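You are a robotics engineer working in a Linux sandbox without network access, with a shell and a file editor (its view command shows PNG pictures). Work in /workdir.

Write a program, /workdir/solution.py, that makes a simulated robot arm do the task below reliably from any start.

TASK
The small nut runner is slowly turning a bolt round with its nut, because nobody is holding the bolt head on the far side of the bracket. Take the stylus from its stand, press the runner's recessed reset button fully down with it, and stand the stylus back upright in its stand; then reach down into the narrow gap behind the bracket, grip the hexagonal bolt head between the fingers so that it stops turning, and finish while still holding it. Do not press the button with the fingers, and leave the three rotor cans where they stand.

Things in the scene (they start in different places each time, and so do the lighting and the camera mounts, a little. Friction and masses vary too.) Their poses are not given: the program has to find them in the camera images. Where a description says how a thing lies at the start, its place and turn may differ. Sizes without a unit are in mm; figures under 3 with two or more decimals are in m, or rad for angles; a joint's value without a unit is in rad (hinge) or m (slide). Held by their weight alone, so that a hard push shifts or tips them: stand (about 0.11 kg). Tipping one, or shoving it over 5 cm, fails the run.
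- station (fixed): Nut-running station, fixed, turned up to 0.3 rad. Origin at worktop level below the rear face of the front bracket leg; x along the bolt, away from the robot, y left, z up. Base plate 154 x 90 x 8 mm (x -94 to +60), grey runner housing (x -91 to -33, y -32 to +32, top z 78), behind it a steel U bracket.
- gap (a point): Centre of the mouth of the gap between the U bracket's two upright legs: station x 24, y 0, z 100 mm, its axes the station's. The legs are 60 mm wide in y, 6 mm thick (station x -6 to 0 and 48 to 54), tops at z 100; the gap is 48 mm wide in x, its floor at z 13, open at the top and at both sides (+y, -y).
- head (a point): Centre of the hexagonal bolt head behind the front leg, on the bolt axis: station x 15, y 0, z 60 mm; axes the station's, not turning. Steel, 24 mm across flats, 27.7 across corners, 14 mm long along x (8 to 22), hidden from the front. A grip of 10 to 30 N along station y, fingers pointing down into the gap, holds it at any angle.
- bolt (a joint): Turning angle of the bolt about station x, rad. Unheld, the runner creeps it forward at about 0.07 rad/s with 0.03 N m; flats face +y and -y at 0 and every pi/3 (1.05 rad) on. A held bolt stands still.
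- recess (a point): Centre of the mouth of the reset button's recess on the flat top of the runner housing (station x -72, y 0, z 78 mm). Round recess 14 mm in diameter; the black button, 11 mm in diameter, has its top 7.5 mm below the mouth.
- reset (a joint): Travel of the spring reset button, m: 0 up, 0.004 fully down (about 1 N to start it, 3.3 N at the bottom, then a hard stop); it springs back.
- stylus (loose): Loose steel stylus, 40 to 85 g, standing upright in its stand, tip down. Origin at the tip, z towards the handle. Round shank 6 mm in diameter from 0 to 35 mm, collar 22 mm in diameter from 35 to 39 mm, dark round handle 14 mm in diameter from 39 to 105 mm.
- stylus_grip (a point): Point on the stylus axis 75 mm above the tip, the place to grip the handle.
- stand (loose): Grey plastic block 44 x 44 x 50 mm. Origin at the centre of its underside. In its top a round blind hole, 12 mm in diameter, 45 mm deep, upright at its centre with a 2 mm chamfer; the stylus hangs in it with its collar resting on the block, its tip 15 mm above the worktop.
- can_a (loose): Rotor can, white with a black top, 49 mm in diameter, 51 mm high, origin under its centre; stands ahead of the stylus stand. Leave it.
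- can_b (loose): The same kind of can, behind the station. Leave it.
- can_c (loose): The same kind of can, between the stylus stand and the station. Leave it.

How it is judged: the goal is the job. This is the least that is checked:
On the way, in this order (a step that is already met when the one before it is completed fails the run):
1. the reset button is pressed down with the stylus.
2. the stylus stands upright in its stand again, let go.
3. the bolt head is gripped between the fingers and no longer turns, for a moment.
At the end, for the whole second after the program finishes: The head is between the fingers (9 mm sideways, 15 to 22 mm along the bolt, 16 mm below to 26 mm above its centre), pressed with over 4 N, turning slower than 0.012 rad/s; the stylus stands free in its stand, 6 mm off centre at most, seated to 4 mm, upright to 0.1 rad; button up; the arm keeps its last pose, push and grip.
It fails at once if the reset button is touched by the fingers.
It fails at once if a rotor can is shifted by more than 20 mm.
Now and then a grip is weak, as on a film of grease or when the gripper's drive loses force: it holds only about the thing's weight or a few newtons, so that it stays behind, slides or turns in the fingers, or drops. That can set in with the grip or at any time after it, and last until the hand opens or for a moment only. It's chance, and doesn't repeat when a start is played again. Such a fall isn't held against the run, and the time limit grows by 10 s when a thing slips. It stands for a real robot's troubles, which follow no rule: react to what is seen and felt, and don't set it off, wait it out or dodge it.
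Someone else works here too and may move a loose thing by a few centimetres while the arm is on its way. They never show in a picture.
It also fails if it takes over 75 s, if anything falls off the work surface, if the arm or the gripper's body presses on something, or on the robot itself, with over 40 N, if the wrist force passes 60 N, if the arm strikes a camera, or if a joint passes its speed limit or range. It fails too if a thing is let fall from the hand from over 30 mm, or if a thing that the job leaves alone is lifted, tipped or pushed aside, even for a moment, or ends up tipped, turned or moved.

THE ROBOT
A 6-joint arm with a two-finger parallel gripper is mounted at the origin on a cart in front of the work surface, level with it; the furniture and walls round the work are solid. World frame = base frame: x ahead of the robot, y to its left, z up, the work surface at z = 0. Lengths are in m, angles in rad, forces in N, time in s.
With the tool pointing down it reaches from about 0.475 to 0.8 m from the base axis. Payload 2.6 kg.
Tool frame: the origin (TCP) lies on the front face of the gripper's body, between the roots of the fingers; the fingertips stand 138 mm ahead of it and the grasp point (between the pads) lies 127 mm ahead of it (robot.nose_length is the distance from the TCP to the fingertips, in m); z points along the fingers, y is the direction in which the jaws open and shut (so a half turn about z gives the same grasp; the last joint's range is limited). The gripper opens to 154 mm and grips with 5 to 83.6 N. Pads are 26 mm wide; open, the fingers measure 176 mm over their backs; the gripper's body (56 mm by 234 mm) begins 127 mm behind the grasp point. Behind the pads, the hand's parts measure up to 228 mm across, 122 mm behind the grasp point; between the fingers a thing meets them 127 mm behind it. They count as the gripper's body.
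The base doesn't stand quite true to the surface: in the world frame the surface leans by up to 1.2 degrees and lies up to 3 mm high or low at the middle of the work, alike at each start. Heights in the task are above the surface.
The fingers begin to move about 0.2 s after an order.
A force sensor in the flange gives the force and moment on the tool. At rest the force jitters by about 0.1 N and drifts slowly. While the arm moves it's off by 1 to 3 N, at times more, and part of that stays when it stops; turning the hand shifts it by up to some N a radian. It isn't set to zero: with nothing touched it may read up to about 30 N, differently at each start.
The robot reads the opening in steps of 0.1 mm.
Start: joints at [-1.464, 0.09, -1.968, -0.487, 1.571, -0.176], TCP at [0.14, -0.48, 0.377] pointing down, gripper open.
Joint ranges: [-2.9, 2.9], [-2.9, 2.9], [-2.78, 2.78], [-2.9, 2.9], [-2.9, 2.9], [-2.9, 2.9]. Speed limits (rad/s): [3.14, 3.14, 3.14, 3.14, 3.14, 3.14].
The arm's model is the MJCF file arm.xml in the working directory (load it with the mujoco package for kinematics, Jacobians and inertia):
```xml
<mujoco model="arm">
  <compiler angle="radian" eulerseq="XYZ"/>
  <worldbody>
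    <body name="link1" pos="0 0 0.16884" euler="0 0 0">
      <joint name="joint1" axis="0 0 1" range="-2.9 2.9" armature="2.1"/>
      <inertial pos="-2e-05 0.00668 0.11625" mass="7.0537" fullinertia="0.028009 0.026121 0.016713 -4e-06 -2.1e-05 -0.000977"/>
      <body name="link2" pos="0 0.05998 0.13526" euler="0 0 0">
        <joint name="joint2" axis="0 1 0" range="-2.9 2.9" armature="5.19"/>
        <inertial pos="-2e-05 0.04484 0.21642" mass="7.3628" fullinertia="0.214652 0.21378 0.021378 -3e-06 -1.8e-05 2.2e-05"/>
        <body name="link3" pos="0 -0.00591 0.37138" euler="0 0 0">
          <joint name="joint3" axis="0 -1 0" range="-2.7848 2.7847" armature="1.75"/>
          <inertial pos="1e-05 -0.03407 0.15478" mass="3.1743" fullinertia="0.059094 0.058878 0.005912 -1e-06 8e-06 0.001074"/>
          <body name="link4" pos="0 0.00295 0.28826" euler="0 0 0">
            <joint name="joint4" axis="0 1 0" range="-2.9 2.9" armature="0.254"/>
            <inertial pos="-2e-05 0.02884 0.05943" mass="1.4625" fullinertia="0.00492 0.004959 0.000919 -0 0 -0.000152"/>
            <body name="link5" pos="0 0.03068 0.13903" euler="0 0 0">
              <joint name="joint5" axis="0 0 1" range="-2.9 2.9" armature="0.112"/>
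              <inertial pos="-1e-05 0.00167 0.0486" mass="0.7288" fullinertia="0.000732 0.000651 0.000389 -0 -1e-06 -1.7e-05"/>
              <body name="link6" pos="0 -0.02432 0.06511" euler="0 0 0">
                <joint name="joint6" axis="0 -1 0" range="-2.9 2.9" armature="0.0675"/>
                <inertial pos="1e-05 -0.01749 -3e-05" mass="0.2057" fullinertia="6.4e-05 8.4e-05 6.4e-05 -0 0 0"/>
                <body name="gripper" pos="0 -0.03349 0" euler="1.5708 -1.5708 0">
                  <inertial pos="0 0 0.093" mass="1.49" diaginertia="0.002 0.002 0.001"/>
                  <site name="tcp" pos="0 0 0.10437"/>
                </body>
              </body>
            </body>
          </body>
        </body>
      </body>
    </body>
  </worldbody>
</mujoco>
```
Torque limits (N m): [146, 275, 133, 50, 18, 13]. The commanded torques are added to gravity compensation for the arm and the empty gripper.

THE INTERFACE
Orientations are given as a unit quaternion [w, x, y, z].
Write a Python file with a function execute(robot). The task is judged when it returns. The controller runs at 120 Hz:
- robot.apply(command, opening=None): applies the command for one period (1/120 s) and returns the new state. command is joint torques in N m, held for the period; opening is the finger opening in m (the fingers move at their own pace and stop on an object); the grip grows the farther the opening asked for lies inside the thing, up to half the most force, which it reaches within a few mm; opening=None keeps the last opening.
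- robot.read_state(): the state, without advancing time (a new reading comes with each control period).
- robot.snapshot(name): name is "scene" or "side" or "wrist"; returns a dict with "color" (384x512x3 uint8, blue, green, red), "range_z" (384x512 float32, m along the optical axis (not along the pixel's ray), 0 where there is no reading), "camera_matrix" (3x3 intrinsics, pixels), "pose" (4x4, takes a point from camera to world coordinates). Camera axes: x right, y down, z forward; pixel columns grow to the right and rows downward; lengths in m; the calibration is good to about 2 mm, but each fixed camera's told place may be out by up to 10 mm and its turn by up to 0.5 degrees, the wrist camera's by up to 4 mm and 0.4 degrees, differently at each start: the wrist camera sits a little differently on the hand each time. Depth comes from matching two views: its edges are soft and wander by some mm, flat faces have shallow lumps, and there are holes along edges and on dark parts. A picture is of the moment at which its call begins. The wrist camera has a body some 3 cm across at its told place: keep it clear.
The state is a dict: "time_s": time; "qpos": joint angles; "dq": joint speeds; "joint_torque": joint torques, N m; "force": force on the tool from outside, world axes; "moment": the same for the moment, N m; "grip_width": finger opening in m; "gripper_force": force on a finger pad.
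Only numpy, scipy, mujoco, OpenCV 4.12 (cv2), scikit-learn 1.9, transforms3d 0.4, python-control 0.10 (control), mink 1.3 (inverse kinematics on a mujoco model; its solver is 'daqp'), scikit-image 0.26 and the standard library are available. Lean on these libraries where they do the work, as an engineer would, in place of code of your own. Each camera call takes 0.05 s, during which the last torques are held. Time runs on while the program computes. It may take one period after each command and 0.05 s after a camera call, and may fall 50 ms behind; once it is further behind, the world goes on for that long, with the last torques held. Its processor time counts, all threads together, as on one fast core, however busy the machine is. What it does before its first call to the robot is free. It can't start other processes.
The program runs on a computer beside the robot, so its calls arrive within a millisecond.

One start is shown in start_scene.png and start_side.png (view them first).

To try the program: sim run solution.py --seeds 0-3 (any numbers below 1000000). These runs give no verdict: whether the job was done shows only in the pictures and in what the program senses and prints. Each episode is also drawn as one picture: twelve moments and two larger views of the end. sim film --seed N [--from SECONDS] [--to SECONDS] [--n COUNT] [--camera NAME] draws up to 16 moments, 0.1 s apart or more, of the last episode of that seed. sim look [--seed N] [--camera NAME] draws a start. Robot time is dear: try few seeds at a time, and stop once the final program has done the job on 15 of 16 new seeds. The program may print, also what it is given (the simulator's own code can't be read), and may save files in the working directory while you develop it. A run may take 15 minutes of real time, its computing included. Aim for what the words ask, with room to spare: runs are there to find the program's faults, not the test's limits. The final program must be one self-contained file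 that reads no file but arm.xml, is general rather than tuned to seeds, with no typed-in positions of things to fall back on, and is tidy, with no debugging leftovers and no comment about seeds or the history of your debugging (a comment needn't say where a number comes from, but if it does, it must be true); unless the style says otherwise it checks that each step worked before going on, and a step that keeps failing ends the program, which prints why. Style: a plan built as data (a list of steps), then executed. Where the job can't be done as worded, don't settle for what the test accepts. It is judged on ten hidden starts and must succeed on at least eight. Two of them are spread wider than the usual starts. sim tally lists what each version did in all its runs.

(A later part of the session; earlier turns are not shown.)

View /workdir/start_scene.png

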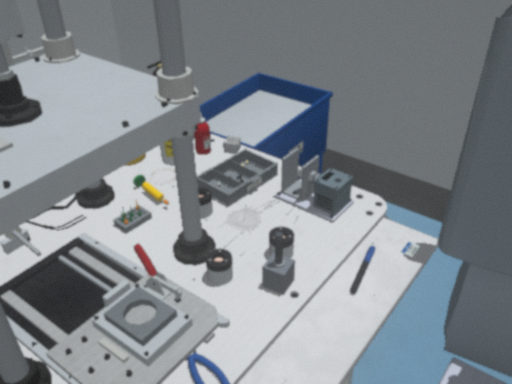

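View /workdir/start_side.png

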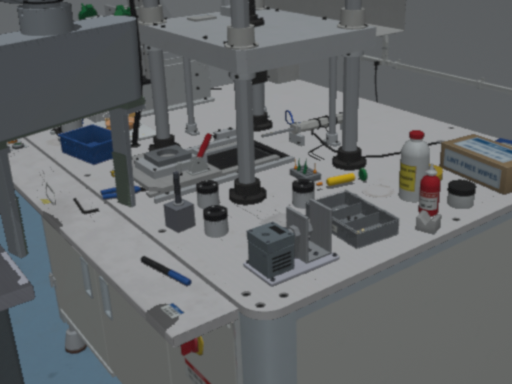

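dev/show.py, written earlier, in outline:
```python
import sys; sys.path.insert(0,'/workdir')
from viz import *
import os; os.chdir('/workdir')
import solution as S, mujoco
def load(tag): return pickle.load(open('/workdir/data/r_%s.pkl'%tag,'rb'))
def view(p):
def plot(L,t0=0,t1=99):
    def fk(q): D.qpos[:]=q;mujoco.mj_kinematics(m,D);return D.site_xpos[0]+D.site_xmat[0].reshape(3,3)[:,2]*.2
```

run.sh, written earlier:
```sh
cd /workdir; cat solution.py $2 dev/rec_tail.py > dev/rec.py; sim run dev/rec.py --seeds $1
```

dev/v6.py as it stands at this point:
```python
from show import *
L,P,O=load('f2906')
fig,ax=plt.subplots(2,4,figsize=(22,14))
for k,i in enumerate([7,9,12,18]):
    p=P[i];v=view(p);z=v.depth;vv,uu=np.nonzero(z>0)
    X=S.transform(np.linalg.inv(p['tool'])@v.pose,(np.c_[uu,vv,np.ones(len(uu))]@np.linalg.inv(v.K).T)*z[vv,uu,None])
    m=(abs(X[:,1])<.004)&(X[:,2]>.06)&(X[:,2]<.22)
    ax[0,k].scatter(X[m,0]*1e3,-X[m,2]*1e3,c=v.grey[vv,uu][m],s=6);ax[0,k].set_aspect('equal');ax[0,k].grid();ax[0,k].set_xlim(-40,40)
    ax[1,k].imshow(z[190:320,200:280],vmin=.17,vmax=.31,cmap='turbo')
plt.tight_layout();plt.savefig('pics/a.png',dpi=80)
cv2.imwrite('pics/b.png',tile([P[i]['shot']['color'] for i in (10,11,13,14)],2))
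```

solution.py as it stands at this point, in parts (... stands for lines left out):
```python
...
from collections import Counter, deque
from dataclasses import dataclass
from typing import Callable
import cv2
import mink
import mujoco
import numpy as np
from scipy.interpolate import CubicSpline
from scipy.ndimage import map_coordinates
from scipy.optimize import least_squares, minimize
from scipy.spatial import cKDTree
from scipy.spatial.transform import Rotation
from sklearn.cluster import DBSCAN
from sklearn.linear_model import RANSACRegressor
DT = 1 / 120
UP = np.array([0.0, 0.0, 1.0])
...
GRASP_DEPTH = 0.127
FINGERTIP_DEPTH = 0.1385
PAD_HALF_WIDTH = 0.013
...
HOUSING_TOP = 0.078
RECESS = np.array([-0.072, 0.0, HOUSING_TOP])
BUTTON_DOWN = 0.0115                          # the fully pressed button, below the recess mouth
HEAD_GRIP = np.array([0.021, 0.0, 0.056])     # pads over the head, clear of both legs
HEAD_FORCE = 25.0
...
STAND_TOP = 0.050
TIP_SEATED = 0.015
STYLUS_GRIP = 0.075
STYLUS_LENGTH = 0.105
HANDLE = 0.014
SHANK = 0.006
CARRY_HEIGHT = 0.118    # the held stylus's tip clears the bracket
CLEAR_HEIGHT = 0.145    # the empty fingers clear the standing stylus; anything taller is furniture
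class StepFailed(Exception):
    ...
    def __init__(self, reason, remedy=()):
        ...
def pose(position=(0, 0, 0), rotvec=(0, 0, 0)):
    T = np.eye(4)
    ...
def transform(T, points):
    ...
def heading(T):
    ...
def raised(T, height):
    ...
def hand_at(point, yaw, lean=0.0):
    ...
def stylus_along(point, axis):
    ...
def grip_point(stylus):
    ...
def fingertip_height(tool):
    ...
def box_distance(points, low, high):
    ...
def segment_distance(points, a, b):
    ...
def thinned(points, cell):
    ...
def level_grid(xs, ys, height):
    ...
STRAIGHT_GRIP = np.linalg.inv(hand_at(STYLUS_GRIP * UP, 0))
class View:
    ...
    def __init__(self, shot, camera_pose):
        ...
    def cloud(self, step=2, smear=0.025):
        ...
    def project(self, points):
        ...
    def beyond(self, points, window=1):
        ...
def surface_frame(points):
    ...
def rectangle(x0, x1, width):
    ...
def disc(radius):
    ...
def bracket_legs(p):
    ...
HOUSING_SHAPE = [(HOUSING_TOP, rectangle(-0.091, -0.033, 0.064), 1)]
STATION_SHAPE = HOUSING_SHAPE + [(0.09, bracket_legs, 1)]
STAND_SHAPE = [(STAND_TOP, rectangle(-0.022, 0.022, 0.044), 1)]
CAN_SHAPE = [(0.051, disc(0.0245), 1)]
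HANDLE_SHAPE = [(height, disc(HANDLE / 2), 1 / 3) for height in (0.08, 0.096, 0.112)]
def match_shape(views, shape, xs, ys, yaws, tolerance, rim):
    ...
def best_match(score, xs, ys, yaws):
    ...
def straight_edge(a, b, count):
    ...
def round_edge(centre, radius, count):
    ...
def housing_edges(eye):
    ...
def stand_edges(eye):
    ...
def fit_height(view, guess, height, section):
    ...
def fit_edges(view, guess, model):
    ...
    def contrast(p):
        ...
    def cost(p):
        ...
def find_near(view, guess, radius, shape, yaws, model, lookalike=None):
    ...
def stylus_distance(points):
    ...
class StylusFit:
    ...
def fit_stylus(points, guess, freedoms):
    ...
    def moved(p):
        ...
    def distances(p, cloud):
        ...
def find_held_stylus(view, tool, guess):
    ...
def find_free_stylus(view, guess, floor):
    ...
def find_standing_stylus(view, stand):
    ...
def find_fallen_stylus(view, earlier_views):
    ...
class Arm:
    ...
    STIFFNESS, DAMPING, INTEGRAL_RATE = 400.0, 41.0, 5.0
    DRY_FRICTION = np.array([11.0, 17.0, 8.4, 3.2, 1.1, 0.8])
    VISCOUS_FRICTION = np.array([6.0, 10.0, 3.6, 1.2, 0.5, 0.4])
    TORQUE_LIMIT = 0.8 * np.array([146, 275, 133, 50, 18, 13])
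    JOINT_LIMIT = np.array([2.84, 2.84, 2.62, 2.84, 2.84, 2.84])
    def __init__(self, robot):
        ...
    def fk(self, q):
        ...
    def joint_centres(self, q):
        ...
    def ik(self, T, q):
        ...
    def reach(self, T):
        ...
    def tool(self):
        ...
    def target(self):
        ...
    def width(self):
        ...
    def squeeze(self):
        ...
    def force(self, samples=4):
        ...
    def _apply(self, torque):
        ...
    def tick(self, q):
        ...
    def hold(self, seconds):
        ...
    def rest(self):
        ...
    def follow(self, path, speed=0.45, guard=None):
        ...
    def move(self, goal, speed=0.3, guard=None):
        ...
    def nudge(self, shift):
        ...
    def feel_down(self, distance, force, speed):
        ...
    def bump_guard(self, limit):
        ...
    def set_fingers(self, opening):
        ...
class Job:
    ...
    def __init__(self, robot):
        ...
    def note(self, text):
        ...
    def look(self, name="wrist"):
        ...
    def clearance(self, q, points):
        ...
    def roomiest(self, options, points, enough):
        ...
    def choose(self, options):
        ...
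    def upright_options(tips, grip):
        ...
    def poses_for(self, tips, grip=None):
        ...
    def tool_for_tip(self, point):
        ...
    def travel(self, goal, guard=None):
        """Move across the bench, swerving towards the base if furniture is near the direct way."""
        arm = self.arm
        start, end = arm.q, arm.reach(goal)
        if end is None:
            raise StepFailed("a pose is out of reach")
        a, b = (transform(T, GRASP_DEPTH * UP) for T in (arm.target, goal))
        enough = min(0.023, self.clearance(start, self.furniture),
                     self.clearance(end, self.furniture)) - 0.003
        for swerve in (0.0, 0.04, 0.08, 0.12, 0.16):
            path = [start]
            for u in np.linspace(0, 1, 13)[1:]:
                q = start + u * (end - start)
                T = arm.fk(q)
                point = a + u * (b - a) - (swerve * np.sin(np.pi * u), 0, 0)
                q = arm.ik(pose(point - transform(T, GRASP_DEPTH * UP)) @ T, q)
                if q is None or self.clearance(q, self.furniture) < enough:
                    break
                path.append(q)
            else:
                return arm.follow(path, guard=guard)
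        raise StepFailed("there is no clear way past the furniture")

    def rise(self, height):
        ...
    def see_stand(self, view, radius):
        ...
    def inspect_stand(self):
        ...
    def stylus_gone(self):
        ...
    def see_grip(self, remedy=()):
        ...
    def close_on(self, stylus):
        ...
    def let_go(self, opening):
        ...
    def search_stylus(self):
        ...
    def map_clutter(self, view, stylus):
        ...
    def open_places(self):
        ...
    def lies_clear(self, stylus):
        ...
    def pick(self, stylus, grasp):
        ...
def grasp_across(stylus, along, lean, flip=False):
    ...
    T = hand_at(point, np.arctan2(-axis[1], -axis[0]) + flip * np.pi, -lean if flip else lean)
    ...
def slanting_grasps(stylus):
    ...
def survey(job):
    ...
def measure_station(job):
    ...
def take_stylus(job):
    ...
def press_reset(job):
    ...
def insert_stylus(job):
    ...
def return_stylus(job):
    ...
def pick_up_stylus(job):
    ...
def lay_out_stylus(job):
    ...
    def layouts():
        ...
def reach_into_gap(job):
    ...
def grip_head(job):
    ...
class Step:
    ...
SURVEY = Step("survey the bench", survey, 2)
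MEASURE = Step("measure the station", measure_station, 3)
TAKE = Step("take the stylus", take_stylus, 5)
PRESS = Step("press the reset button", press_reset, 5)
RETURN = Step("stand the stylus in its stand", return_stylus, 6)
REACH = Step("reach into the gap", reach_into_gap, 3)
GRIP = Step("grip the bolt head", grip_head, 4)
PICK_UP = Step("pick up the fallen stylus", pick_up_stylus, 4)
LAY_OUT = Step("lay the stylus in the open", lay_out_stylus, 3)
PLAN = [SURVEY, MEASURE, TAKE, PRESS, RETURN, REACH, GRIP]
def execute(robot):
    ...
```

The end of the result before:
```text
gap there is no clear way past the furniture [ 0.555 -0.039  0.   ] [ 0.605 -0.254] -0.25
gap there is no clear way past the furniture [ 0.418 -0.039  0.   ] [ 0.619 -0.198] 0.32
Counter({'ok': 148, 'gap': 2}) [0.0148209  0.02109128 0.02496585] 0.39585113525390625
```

```bash
cd /workdir; cat > dev/edit5.py <<'E'
s=open('solution.py').read()
def between(a,b,new):
    global s
    i=s.index(a);j=s.index(b,i) if b else len(s);s=s[:i]+new+s[j:]
between("        enough = min(0.023,","    def rise",'''        ends = min(self.clearance(start, self.furniture), self.clearance(end, self.furniture))
        best, most = None, min(0.006, ends - 0.003)
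        for swerve in (0.0, 0.04, 0.08, 0.12, 0.16):
            path, room = [start], 1.0
            for u in np.linspace(0, 1, 13)[1:]:
                q = start + u * (end - start)
                T = arm.fk(q)
                point = a + u * (b - a) - (swerve * np.sin(np.pi * u), 0, 0)
                path.append(arm.ik(pose(point - transform(T, GRASP_DEPTH * UP)) @ T, q))
                room = -1.0 if path[-1] is None else min(room, self.clearance(path[-1], self.furniture))
                if room <= most:
                    break
            else:
                best, most = path, room
                if room > min(0.02, ends - 0.003):
                    break
        if best is None:
            raise StepFailed("there is no clear way past the furniture")
        return arm.follow(best, guard=guard)

''')
open('solution.py','w').write(s)
E
python dev/edit5.py; cd dev; python v11.py; cd ..;  sh dev/run.sh 20,23,24,25,26,27 dev/drop_tail.py > data/log2.txt; grep -v -e 'DBG' -e printed -e drawn data/log2.txt
```

```text
tight 0.011 14 [ 0.41765465 -0.03949351  0.        ] [ 0.61864102 -0.19849468]
Counter({'ok': 150}) [0.01129151 0.02085848 0.02463409] 0.3932063579559326
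seed 20: ran (62.04 s, 2.5 s of it while the program computed)
  peaks (forces smoothed over 0.04 s; joint_speed as a share of its limit): {'wrist_N': 7.42, 'joint_speed': 0.73}
      0.1 s  survey the bench: done
      4.7 s  measure the station: done
      9.8 s  take the stylus: done
     13.7 s  tip 11.4 mm into the recess, stop felt
     13.7 s  press the reset button: done
     20.4 s  stand the stylus in its stand: the stylus cannot be made out between the fingers
     26.2 s  stand the stylus in its stand: the stylus cannot be made out between the fingers
     32.0 s  stand the stylus in its stand: the stylus cannot be made out between the fingers
     37.5 s  tip 7.5 mm into the stand
     37.5 s  stand the stylus in its stand: the stylus did not go into the hole
     48.7 s  tip 8.3 mm into the stand
     48.7 s  stand the stylus in its stand: the stylus did not go into the hole
     60.4 s  stand the stylus in its stand: the stylus cannot be made out between the fingers
     60.4 s  giving up: could not stand the stylus in its stand in 6 tries
    TAG fd7ad
seed 23: ran (35.01 s, 0.88 s of it while the program computed)
  peaks (forces smoothed over 0.04 s; joint_speed as a share of its limit): {'wrist_N': 31.65, 'joint_speed': 0.7}
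      0.1 s  survey the bench: done
      5.3 s  measure the station: done
     10.2 s  take the stylus: done
     14.1 s  tip 11.4 mm into the recess, stop felt
     14.1 s  press the reset button: done
     19.7 s  tip 35.0 mm into the stand
     22.2 s  stylus 2.7 mm off centre, -0.3 mm above its seat, tilted 0.01 rad
     22.2 s  stand the stylus in its stand: done
     27.0 s  reach into the gap: done
     33.7 s  head held still, 26.6 mm wide, with 23 N
     33.7 s  grip the bolt head: done
    TAG eb24d
seed 24: stopped at 75.00 s: out of time (75.0 s, 2.42 s of it while the program computed)
  peaks (forces smoothed over 0.04 s; joint_speed as a share of its limit): {'wrist_N': 8.28, 'joint_speed': 0.73}
      0.1 s  survey the bench: done
      4.7 s  measure the station: done
     10.2 s  take the stylus: done
     15.4 s  press the reset button: the stylus cannot be made out between the fingers
     19.8 s  tip 39.9 mm into the recess, stop not felt
     19.8 s  press the reset button: the stylus gave way in the fingers
     26.6 s  tip 31.9 mm into the stand
     28.9 s  stand the stylus in its stand: the stylus is not seen standing in its stand
     30.7 s  pick up the fallen stylus: there is no room for a slanting grip on the stylus
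     48.6 s  lay the stylus in the open: done
     58.3 s  pick up the fallen stylus: done
     64.7 s  tip 35.2 mm into the stand
     68.0 s  stylus 1.2 mm off centre, -0.6 mm above its seat, tilted 0.02 rad
     68.0 s  stand the stylus in its stand: done
     72.3 s  take the stylus: done
    TAG 46e76
seed 25: stopped at 70.78 s: the program stopped with an error, or used up its computing time (70.78 s, 4.16 s of it while the program computed)
  peaks (forces smoothed over 0.04 s; joint_speed as a share of its limit): {'wrist_N': 17.07, 'joint_speed': 0.73}
      0.1 s  survey the bench: done
      4.7 s  measure the station: done
      9.8 s  take the stylus: done
     12.1 s  press the reset button: the stylus shifted in the fingers
     14.0 s  press the reset button: the stylus shifted in the fingers
     18.5 s  tip 38.9 mm into the recess, stop not felt
     18.5 s  press the reset button: the stylus gave way in the fingers
     25.6 s  stand the stylus in its stand: the stylus cannot be made out between the fingers
     31.3 s  tip 35.0 mm into the stand
     34.5 s  stand the stylus in its stand: the stylus is not seen standing in its stand
     40.3 s  pick up the fallen stylus: the stylus is not seen lying still anywhere near
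     45.8 s  pick up the fallen stylus: the stylus is not seen lying still anywhere near
     52.8 s  pick up the fallen stylus: there is no room for a slanting grip on the stylus
     58.7 s  lay the stylus in the open: the stylus is not seen lying still anywhere near
     64.7 s  lay the stylus in the open: the stylus is not seen lying still anywhere nearTraceback (most recent call last):
      File "/workdir/dev/rec.py", line 1190, in execute
        pickle.dump((np.array(rec.log),rec.pics,(rec.job.furniture,rec.job.clutter)),open('/workdir/data/r_%s.pkl'%tag,'wb'))
        ~~~~~~~~~~~^^^^^^^^^^^^^^^^^^^^^^^^^^^^^^^^^^^^^^^^^^^^^^^^^^^^^^^^^^^^^^^^^^^^^^^^^^^^^^^^^^^^^^^^^^^^^^^^^^^^^^^^^^
    OSError: [Errno 27] File too large
    
     70.7 s  lay the stylus in the open: the stylus is not seen lying still anywhere near
     70.7 s  giving up: could not lay the stylus in the open in 3 tries
    TAG 05c96
seed 26: ran (75.36 s, 1.57 s of it while the program computed)
  peaks (forces smoothed over 0.04 s; joint_speed as a share of its limit): {'wrist_N': 16.88, 'joint_speed': 0.73}
      0.1 s  survey the bench: done
      4.8 s  measure the station: done
     10.1 s  take the stylus: done
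     14.3 s  tip 11.4 mm into the recess, stop felt
     14.3 s  press the reset button: done
     20.9 s  tip 31.9 mm into the stand
     24.0 s  stand the stylus in its stand: the stylus is not seen standing in its stand
     26.0 s  pick up the fallen stylus: there is no room for a slanting grip on the stylus
     39.4 s  lay the stylus in the open: done
     53.3 s  pick up the fallen stylus: done
     60.7 s  tip 34.7 mm into the stand
     63.7 s  stylus 0.6 mm off centre, -0.1 mm above its seat, tilted 0.01 rad
     63.7 s  stand the stylus in its stand: done
     68.6 s  reach into the gap: done
     74.1 s  head held still, 24.2 mm wide, with 23 N
     74.1 s  grip the bolt head: done
    TAG 7aeed
seed 27: stopped at 85.00 s: out of time (85.0 s, 2.02 s of it while the program computed)
  peaks (forces smoothed over 0.04 s; joint_speed as a share of its limit): {'wrist_N': 7.81, 'joint_speed': 0.73}
      0.1 s  survey the bench: done
      4.8 s  measure the station: done
     10.1 s  take the stylus: done
     15.0 s  tip 32.6 mm into the recess, stop not felt
     15.0 s  press the reset button: the stylus gave way in the fingers
     21.7 s  tip 33.1 mm into the stand
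     24.8 s  stand the stylus in its stand: the stylus is not seen standing in its stand
     26.7 s  pick up the fallen stylus: there is no room for a slanting grip on the stylus
     37.3 s  lay the stylus in the open: the stylus has slipped out of the fingers
     55.4 s  lay the stylus in the open: done
     69.5 s  pick up the fallen stylus: done
     76.8 s  tip 34.8 mm into the stand
     79.8 s  stylus 2.0 mm off centre, -0.3 mm above its seat, tilted 0.02 rad
     79.8 s  stand the stylus in its stand: done
     84.1 s  take the stylus: done
    TAG 42287
6 run
```

```bash
cd /workdir; for n in 20 24 26 27; do sed -n "/^seed $n:/,/TAG/p" data/log2.txt | sed -n '/take the stylus: done/,$p' | grep -v room | head -22; echo; done; cd dev; cat > v12.py <<'E'
from show import *
fig,ax=plt.subplots(3,6,figsize=(24,15));k=0
for tag,ts in (('fd7ad',(15,20.5)),('46e76',(11,13)),('7aeed',(15.5,21)),):
    L,P,O=load(tag);ps=[p for p in P if p['name']=='wrist' and ts[0]<p['state']['time_s']<ts[1]]
    for p in (ps[0],ps[-1]):
        v=view(p);X=S.transform(np.linalg.inv(p['tool']),v.cloud(1,.05));m=(abs(X[:,1])<.004)&(X[:,2]>.06)&(X[:,2]<.26)&(abs(X[:,0])<.05)
        ax[0,k].scatter(X[m,0],-X[m,2],s=5);ax[0,k].set_aspect('equal');ax[0,k].grid();ax[0,k].set_title('%s %.1f w%.4f'%(tag,p['state']['time_s'],p['state']['grip_width']));ax[1,k].imshow(v.depth[170:300,200:280],vmin=.17,vmax=.34,cmap='turbo');ax[2,k].imshow(v.grey[170:300,200:280],cmap='gray');k+=1
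plt.tight_layout();plt.savefig('pics/a.png',dpi=75)
E
python v12.py
```

View /workdir/pics/a.png

```text
      9.8 s  take the stylus: done
       DBG grip [ 0.     -0.      0.2021] [ 0. -0. -1.] 1.0 742 753
       DBG [ 0.5408 -0.2783] [ 5.407e-01 -2.784e-01 -2.000e-04] -0.21 -0.208 0.6 1.0
       DBG grip [-1.000e-04 -0.000e+00  2.021e-01] [-0.001 -0.    -1.   ] 1.0 708 713
       DBG grip [-2.00e-04 -0.00e+00  2.02e-01] [-0.001 -0.    -1.   ] 1.0 761 756
     13.7 s  tip 11.4 mm into the recess, stop felt
     13.7 s  press the reset button: done
       DBG grip [0.0313 0.     0.1654] [-0.257 -0.    -0.966] 0.4 99 56
       DBG grip [0.0324 0.     0.1659] [-0.268 -0.    -0.964] 0.4 97 46
       DBG grip [ 0.006  -0.      0.1694] [ 0. -0. -1.] 0.9 137 41
       DBG [ 0.4407 -0.1089] [ 0.442  -0.1074 -0.0006] 0.31 0.237 0.8 0.98
       DBG grip [ 0.0064 -0.      0.1695] [-0.006 -0.    -1.   ] 0.7 145 43
       DBG [ 0.44   -0.1094] [ 4.418e-01 -1.074e-01 -3.000e-04] 0.31 0.252 0.7 0.96
       DBG grip [0.0676 0.     0.1464] [-0.999 -0.    -0.033] 0.5 362 561
       DBG grip [0.0676 0.     0.1449] [-1.    -0.    -0.001] 0.5 377 556
       DBG grip [0.068  0.     0.1462] [-1.    -0.    -0.026] 0.5 370 588
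     20.4 s  stand the stylus in its stand: the stylus cannot be made out between the fingers
       DBG grip [ 0.0065 -0.      0.1693] [-0.006 -0.    -1.   ] 0.9 151 59
       DBG [ 0.4418 -0.1074] [ 4.425e-01 -1.077e-01 -4.000e-04] 0.31 0.253 0.78 0.98
       DBG grip [ 0.0064 -0.      0.1695] [-0.008 -0.    -1.   ] 0.9 143 60
       DBG [ 0.4405 -0.1077] [ 4.425e-01 -1.078e-01 -4.000e-04] 0.31 0.259 0.71 1.0
       DBG grip [0.0674 0.     0.1453] [-1.    -0.    -0.009] 0.5 369 578

     10.2 s  take the stylus: done
       DBG grip [0.0051 0.     0.1714] [-0.003 -0.    -1.   ] 0.9 190 90
       DBG [ 0.5633 -0.3728] [ 5.631e-01 -3.729e-01 -1.000e-04] -0.15 -0.151 0.67 1.0
       DBG grip [0.0054 0.     0.1714] [-0.005 -0.    -1.   ] 1.0 224 97
       DBG grip [0.0194 0.     0.1937] [-0.158 -0.    -0.987] 0.5 306 492
       DBG grip [0.0293 0.     0.1869] [-0.245 -0.    -0.969] 0.4 329 481
       DBG grip [0.0184 0.     0.1932] [-0.14 -0.   -0.99] 0.5 286 438
     15.4 s  press the reset button: the stylus cannot be made out between the fingers
       DBG grip [0.0051 0.     0.1714] [-0.004 -0.    -1.   ] 1.0 196 98
       DBG [ 0.5633 -0.3728] [ 5.633e-01 -3.729e-01 -2.000e-04] -0.15 -0.153 0.65 1.0
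       DBG grip [0.0051 0.     0.1713] [-0.006 -0.    -1.   ] 0.9 218 109
       DBG grip [0.0191 0.     0.1938] [-0.157 -0.    -0.988] 0.6 327 524
     19.8 s  tip 39.9 mm into the recess, stop not felt
     19.8 s  press the reset button: the stylus gave way in the fingers
       DBG grip [0.0045 0.     0.1692] [ 0.001 -0.    -1.   ] 1.0 134 96
       DBG [ 0.4692 -0.0255] [ 4.695e-01 -2.370e-02 -1.000e-04] 0.31 0.246 0.83 0.98
       DBG grip [0.0051 0.     0.1713] [-0.003 -0.    -1.   ] 0.9 195 102
       DBG [ 0.4675 -0.0237] [ 4.697e-01 -2.330e-02 -3.000e-04] 0.16 0.237 0.65 1.0
       DBG grip [0.0301 0.     0.1718] [-0.256 -0.    -0.967] 0.7 389 568
     26.6 s  tip 31.9 mm into the stand
       DBG [ 0.4637 -0.0213] [ 4.649e-01 -2.080e-02 -2.000e-04] 0.0 0.047 0.9 1.0
       DBG free [ 0.4649 -0.0208  0.0518] [0. 0. 1.] 0 0

     10.1 s  take the stylus: done
       DBG grip [ 1.000e-04 -0.000e+00  2.021e-01] [-0.001 -0.    -1.   ] 1.0 761 766
       DBG [ 0.5749 -0.3296] [ 5.768e-01 -3.278e-01 -1.000e-04] 0.01 0.004 0.62 1.0
       DBG grip [-1.00e-04 -0.00e+00  2.02e-01] [-0.001 -0.    -1.   ] 0.9 646 649
       DBG grip [-1.000e-04 -0.000e+00  2.021e-01] [-0. -0. -1.] 1.0 663 664
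     14.3 s  tip 11.4 mm into the recess, stop felt
     14.3 s  press the reset button: done
       DBG grip [ 0.0053 -0.      0.17  ] [ 0.003 -0.    -1.   ] 0.9 178 57
       DBG [ 0.499  -0.0705] [ 0.5011 -0.0705 -0.0007] 0.0 -0.146 0.82 0.99
       DBG grip [ 0.0055 -0.      0.1701] [ 0. -0. -1.] 0.8 173 55
       DBG [ 0.4991 -0.0705] [ 5.014e-01 -7.010e-02 -4.000e-04] 0.0 -0.144 0.71 1.0
       DBG grip [0.0689 0.     0.1474] [-0.999 -0.    -0.032] 0.5 396 614
       DBG grip [0.0304 0.     0.1711] [-0.26  -0.    -0.966] 0.6 328 600
     20.9 s  tip 31.9 mm into the stand
       DBG [ 0.4954 -0.0501] [ 0.4972 -0.0495 -0.0005] 0.0 -0.134 0.84 1.0
       DBG free [ 0.4972 -0.0495  0.0515] [0. 0. 1.] 0 0
       DBG [ 0.4952 -0.0495] [ 0.4978 -0.0489 -0.0005] 0.0 -0.123 0.72 1.0
       DBG free [ 0.4978 -0.0489  0.0515] [0. 0. 1.] 0 0
     24.0 s  stand the stylus in its stand: the stylus is not seen standing in its stand
       DBG fallen [ 0.4929 -0.1325  0.0081] [ 0.94   0.339 -0.032] 1.0 472 846
       DBG fallen [ 0.4563 -0.1448  0.0079] [-0.963 -0.265 -0.056] 1.0 759 846
       DBG fallen [ 0.5093 -0.039   0.0539] [0.92  0.013 0.391] 0.7 247 762

     10.1 s  take the stylus: done
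       DBG grip [ 0.0057 -0.      0.1715] [ 0.005 -0.    -1.   ] 0.9 81 39
       DBG [ 0.5744 -0.3097] [ 5.762e-01 -3.104e-01 -2.000e-04] 0.16 0.149 0.67 1.0
       DBG grip [ 0.0059 -0.      0.1712] [ 0.005 -0.    -1.   ] 1.0 105 48
       DBG grip [0.0189 0.     0.1936] [-0.137 -0.    -0.991] 0.5 308 486
       DBG grip [0.03   0.     0.1868] [-0.248 -0.    -0.969] 0.6 307 433
     15.0 s  tip 32.6 mm into the recess, stop not felt
     15.0 s  press the reset button: the stylus gave way in the fingers
       DBG grip [0.0048 0.     0.1746] [ 0.017 -0.    -1.   ] 0.7 43 29
       DBG [ 0.4846 -0.0569] [ 4.851e-01 -5.450e-02 -3.000e-04] 0.31 0.347 0.86 1.0
       DBG grip [0.0055 0.     0.1713] [ 0.01 -0.   -1.  ] 1.0 94 37
       DBG [ 0.4831 -0.0565] [ 4.849e-01 -5.530e-02 -1.000e-04] 0.31 0.348 0.7 1.0
       DBG grip [0.0303 0.     0.1741] [-0.239 -0.    -0.971] 0.5 337 552
       DBG grip [-0.0404  0.      0.1364] [ 1.    -0.    -0.021] 0.4 330 544
       DBG grip [0.0292 0.     0.1749] [-0.227 -0.    -0.974] 0.6 318 549
     21.7 s  tip 33.1 mm into the stand
       DBG [ 0.4809 -0.0373] [ 4.814e-01 -3.620e-02 -2.000e-04] 0.31 0.371 0.86 1.0
       DBG free [ 0.4814 -0.0362  0.0518] [0. 0. 1.] 0 0
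       DBG [ 0.4794 -0.0362] [ 4.815e-01 -3.590e-02 -2.000e-04] 0.31 0.369 0.7 1.0
       DBG free [ 0.4815 -0.0359  0.0518] [0. 0. 1.] 0 0
     24.8 s  stand the stylus in its stand: the stylus is not seen standing in its stand
       DBG fallen [ 0.5009 -0.2424  0.0075] [ 0.2   -0.977 -0.07 ] 1.0 680 791
```

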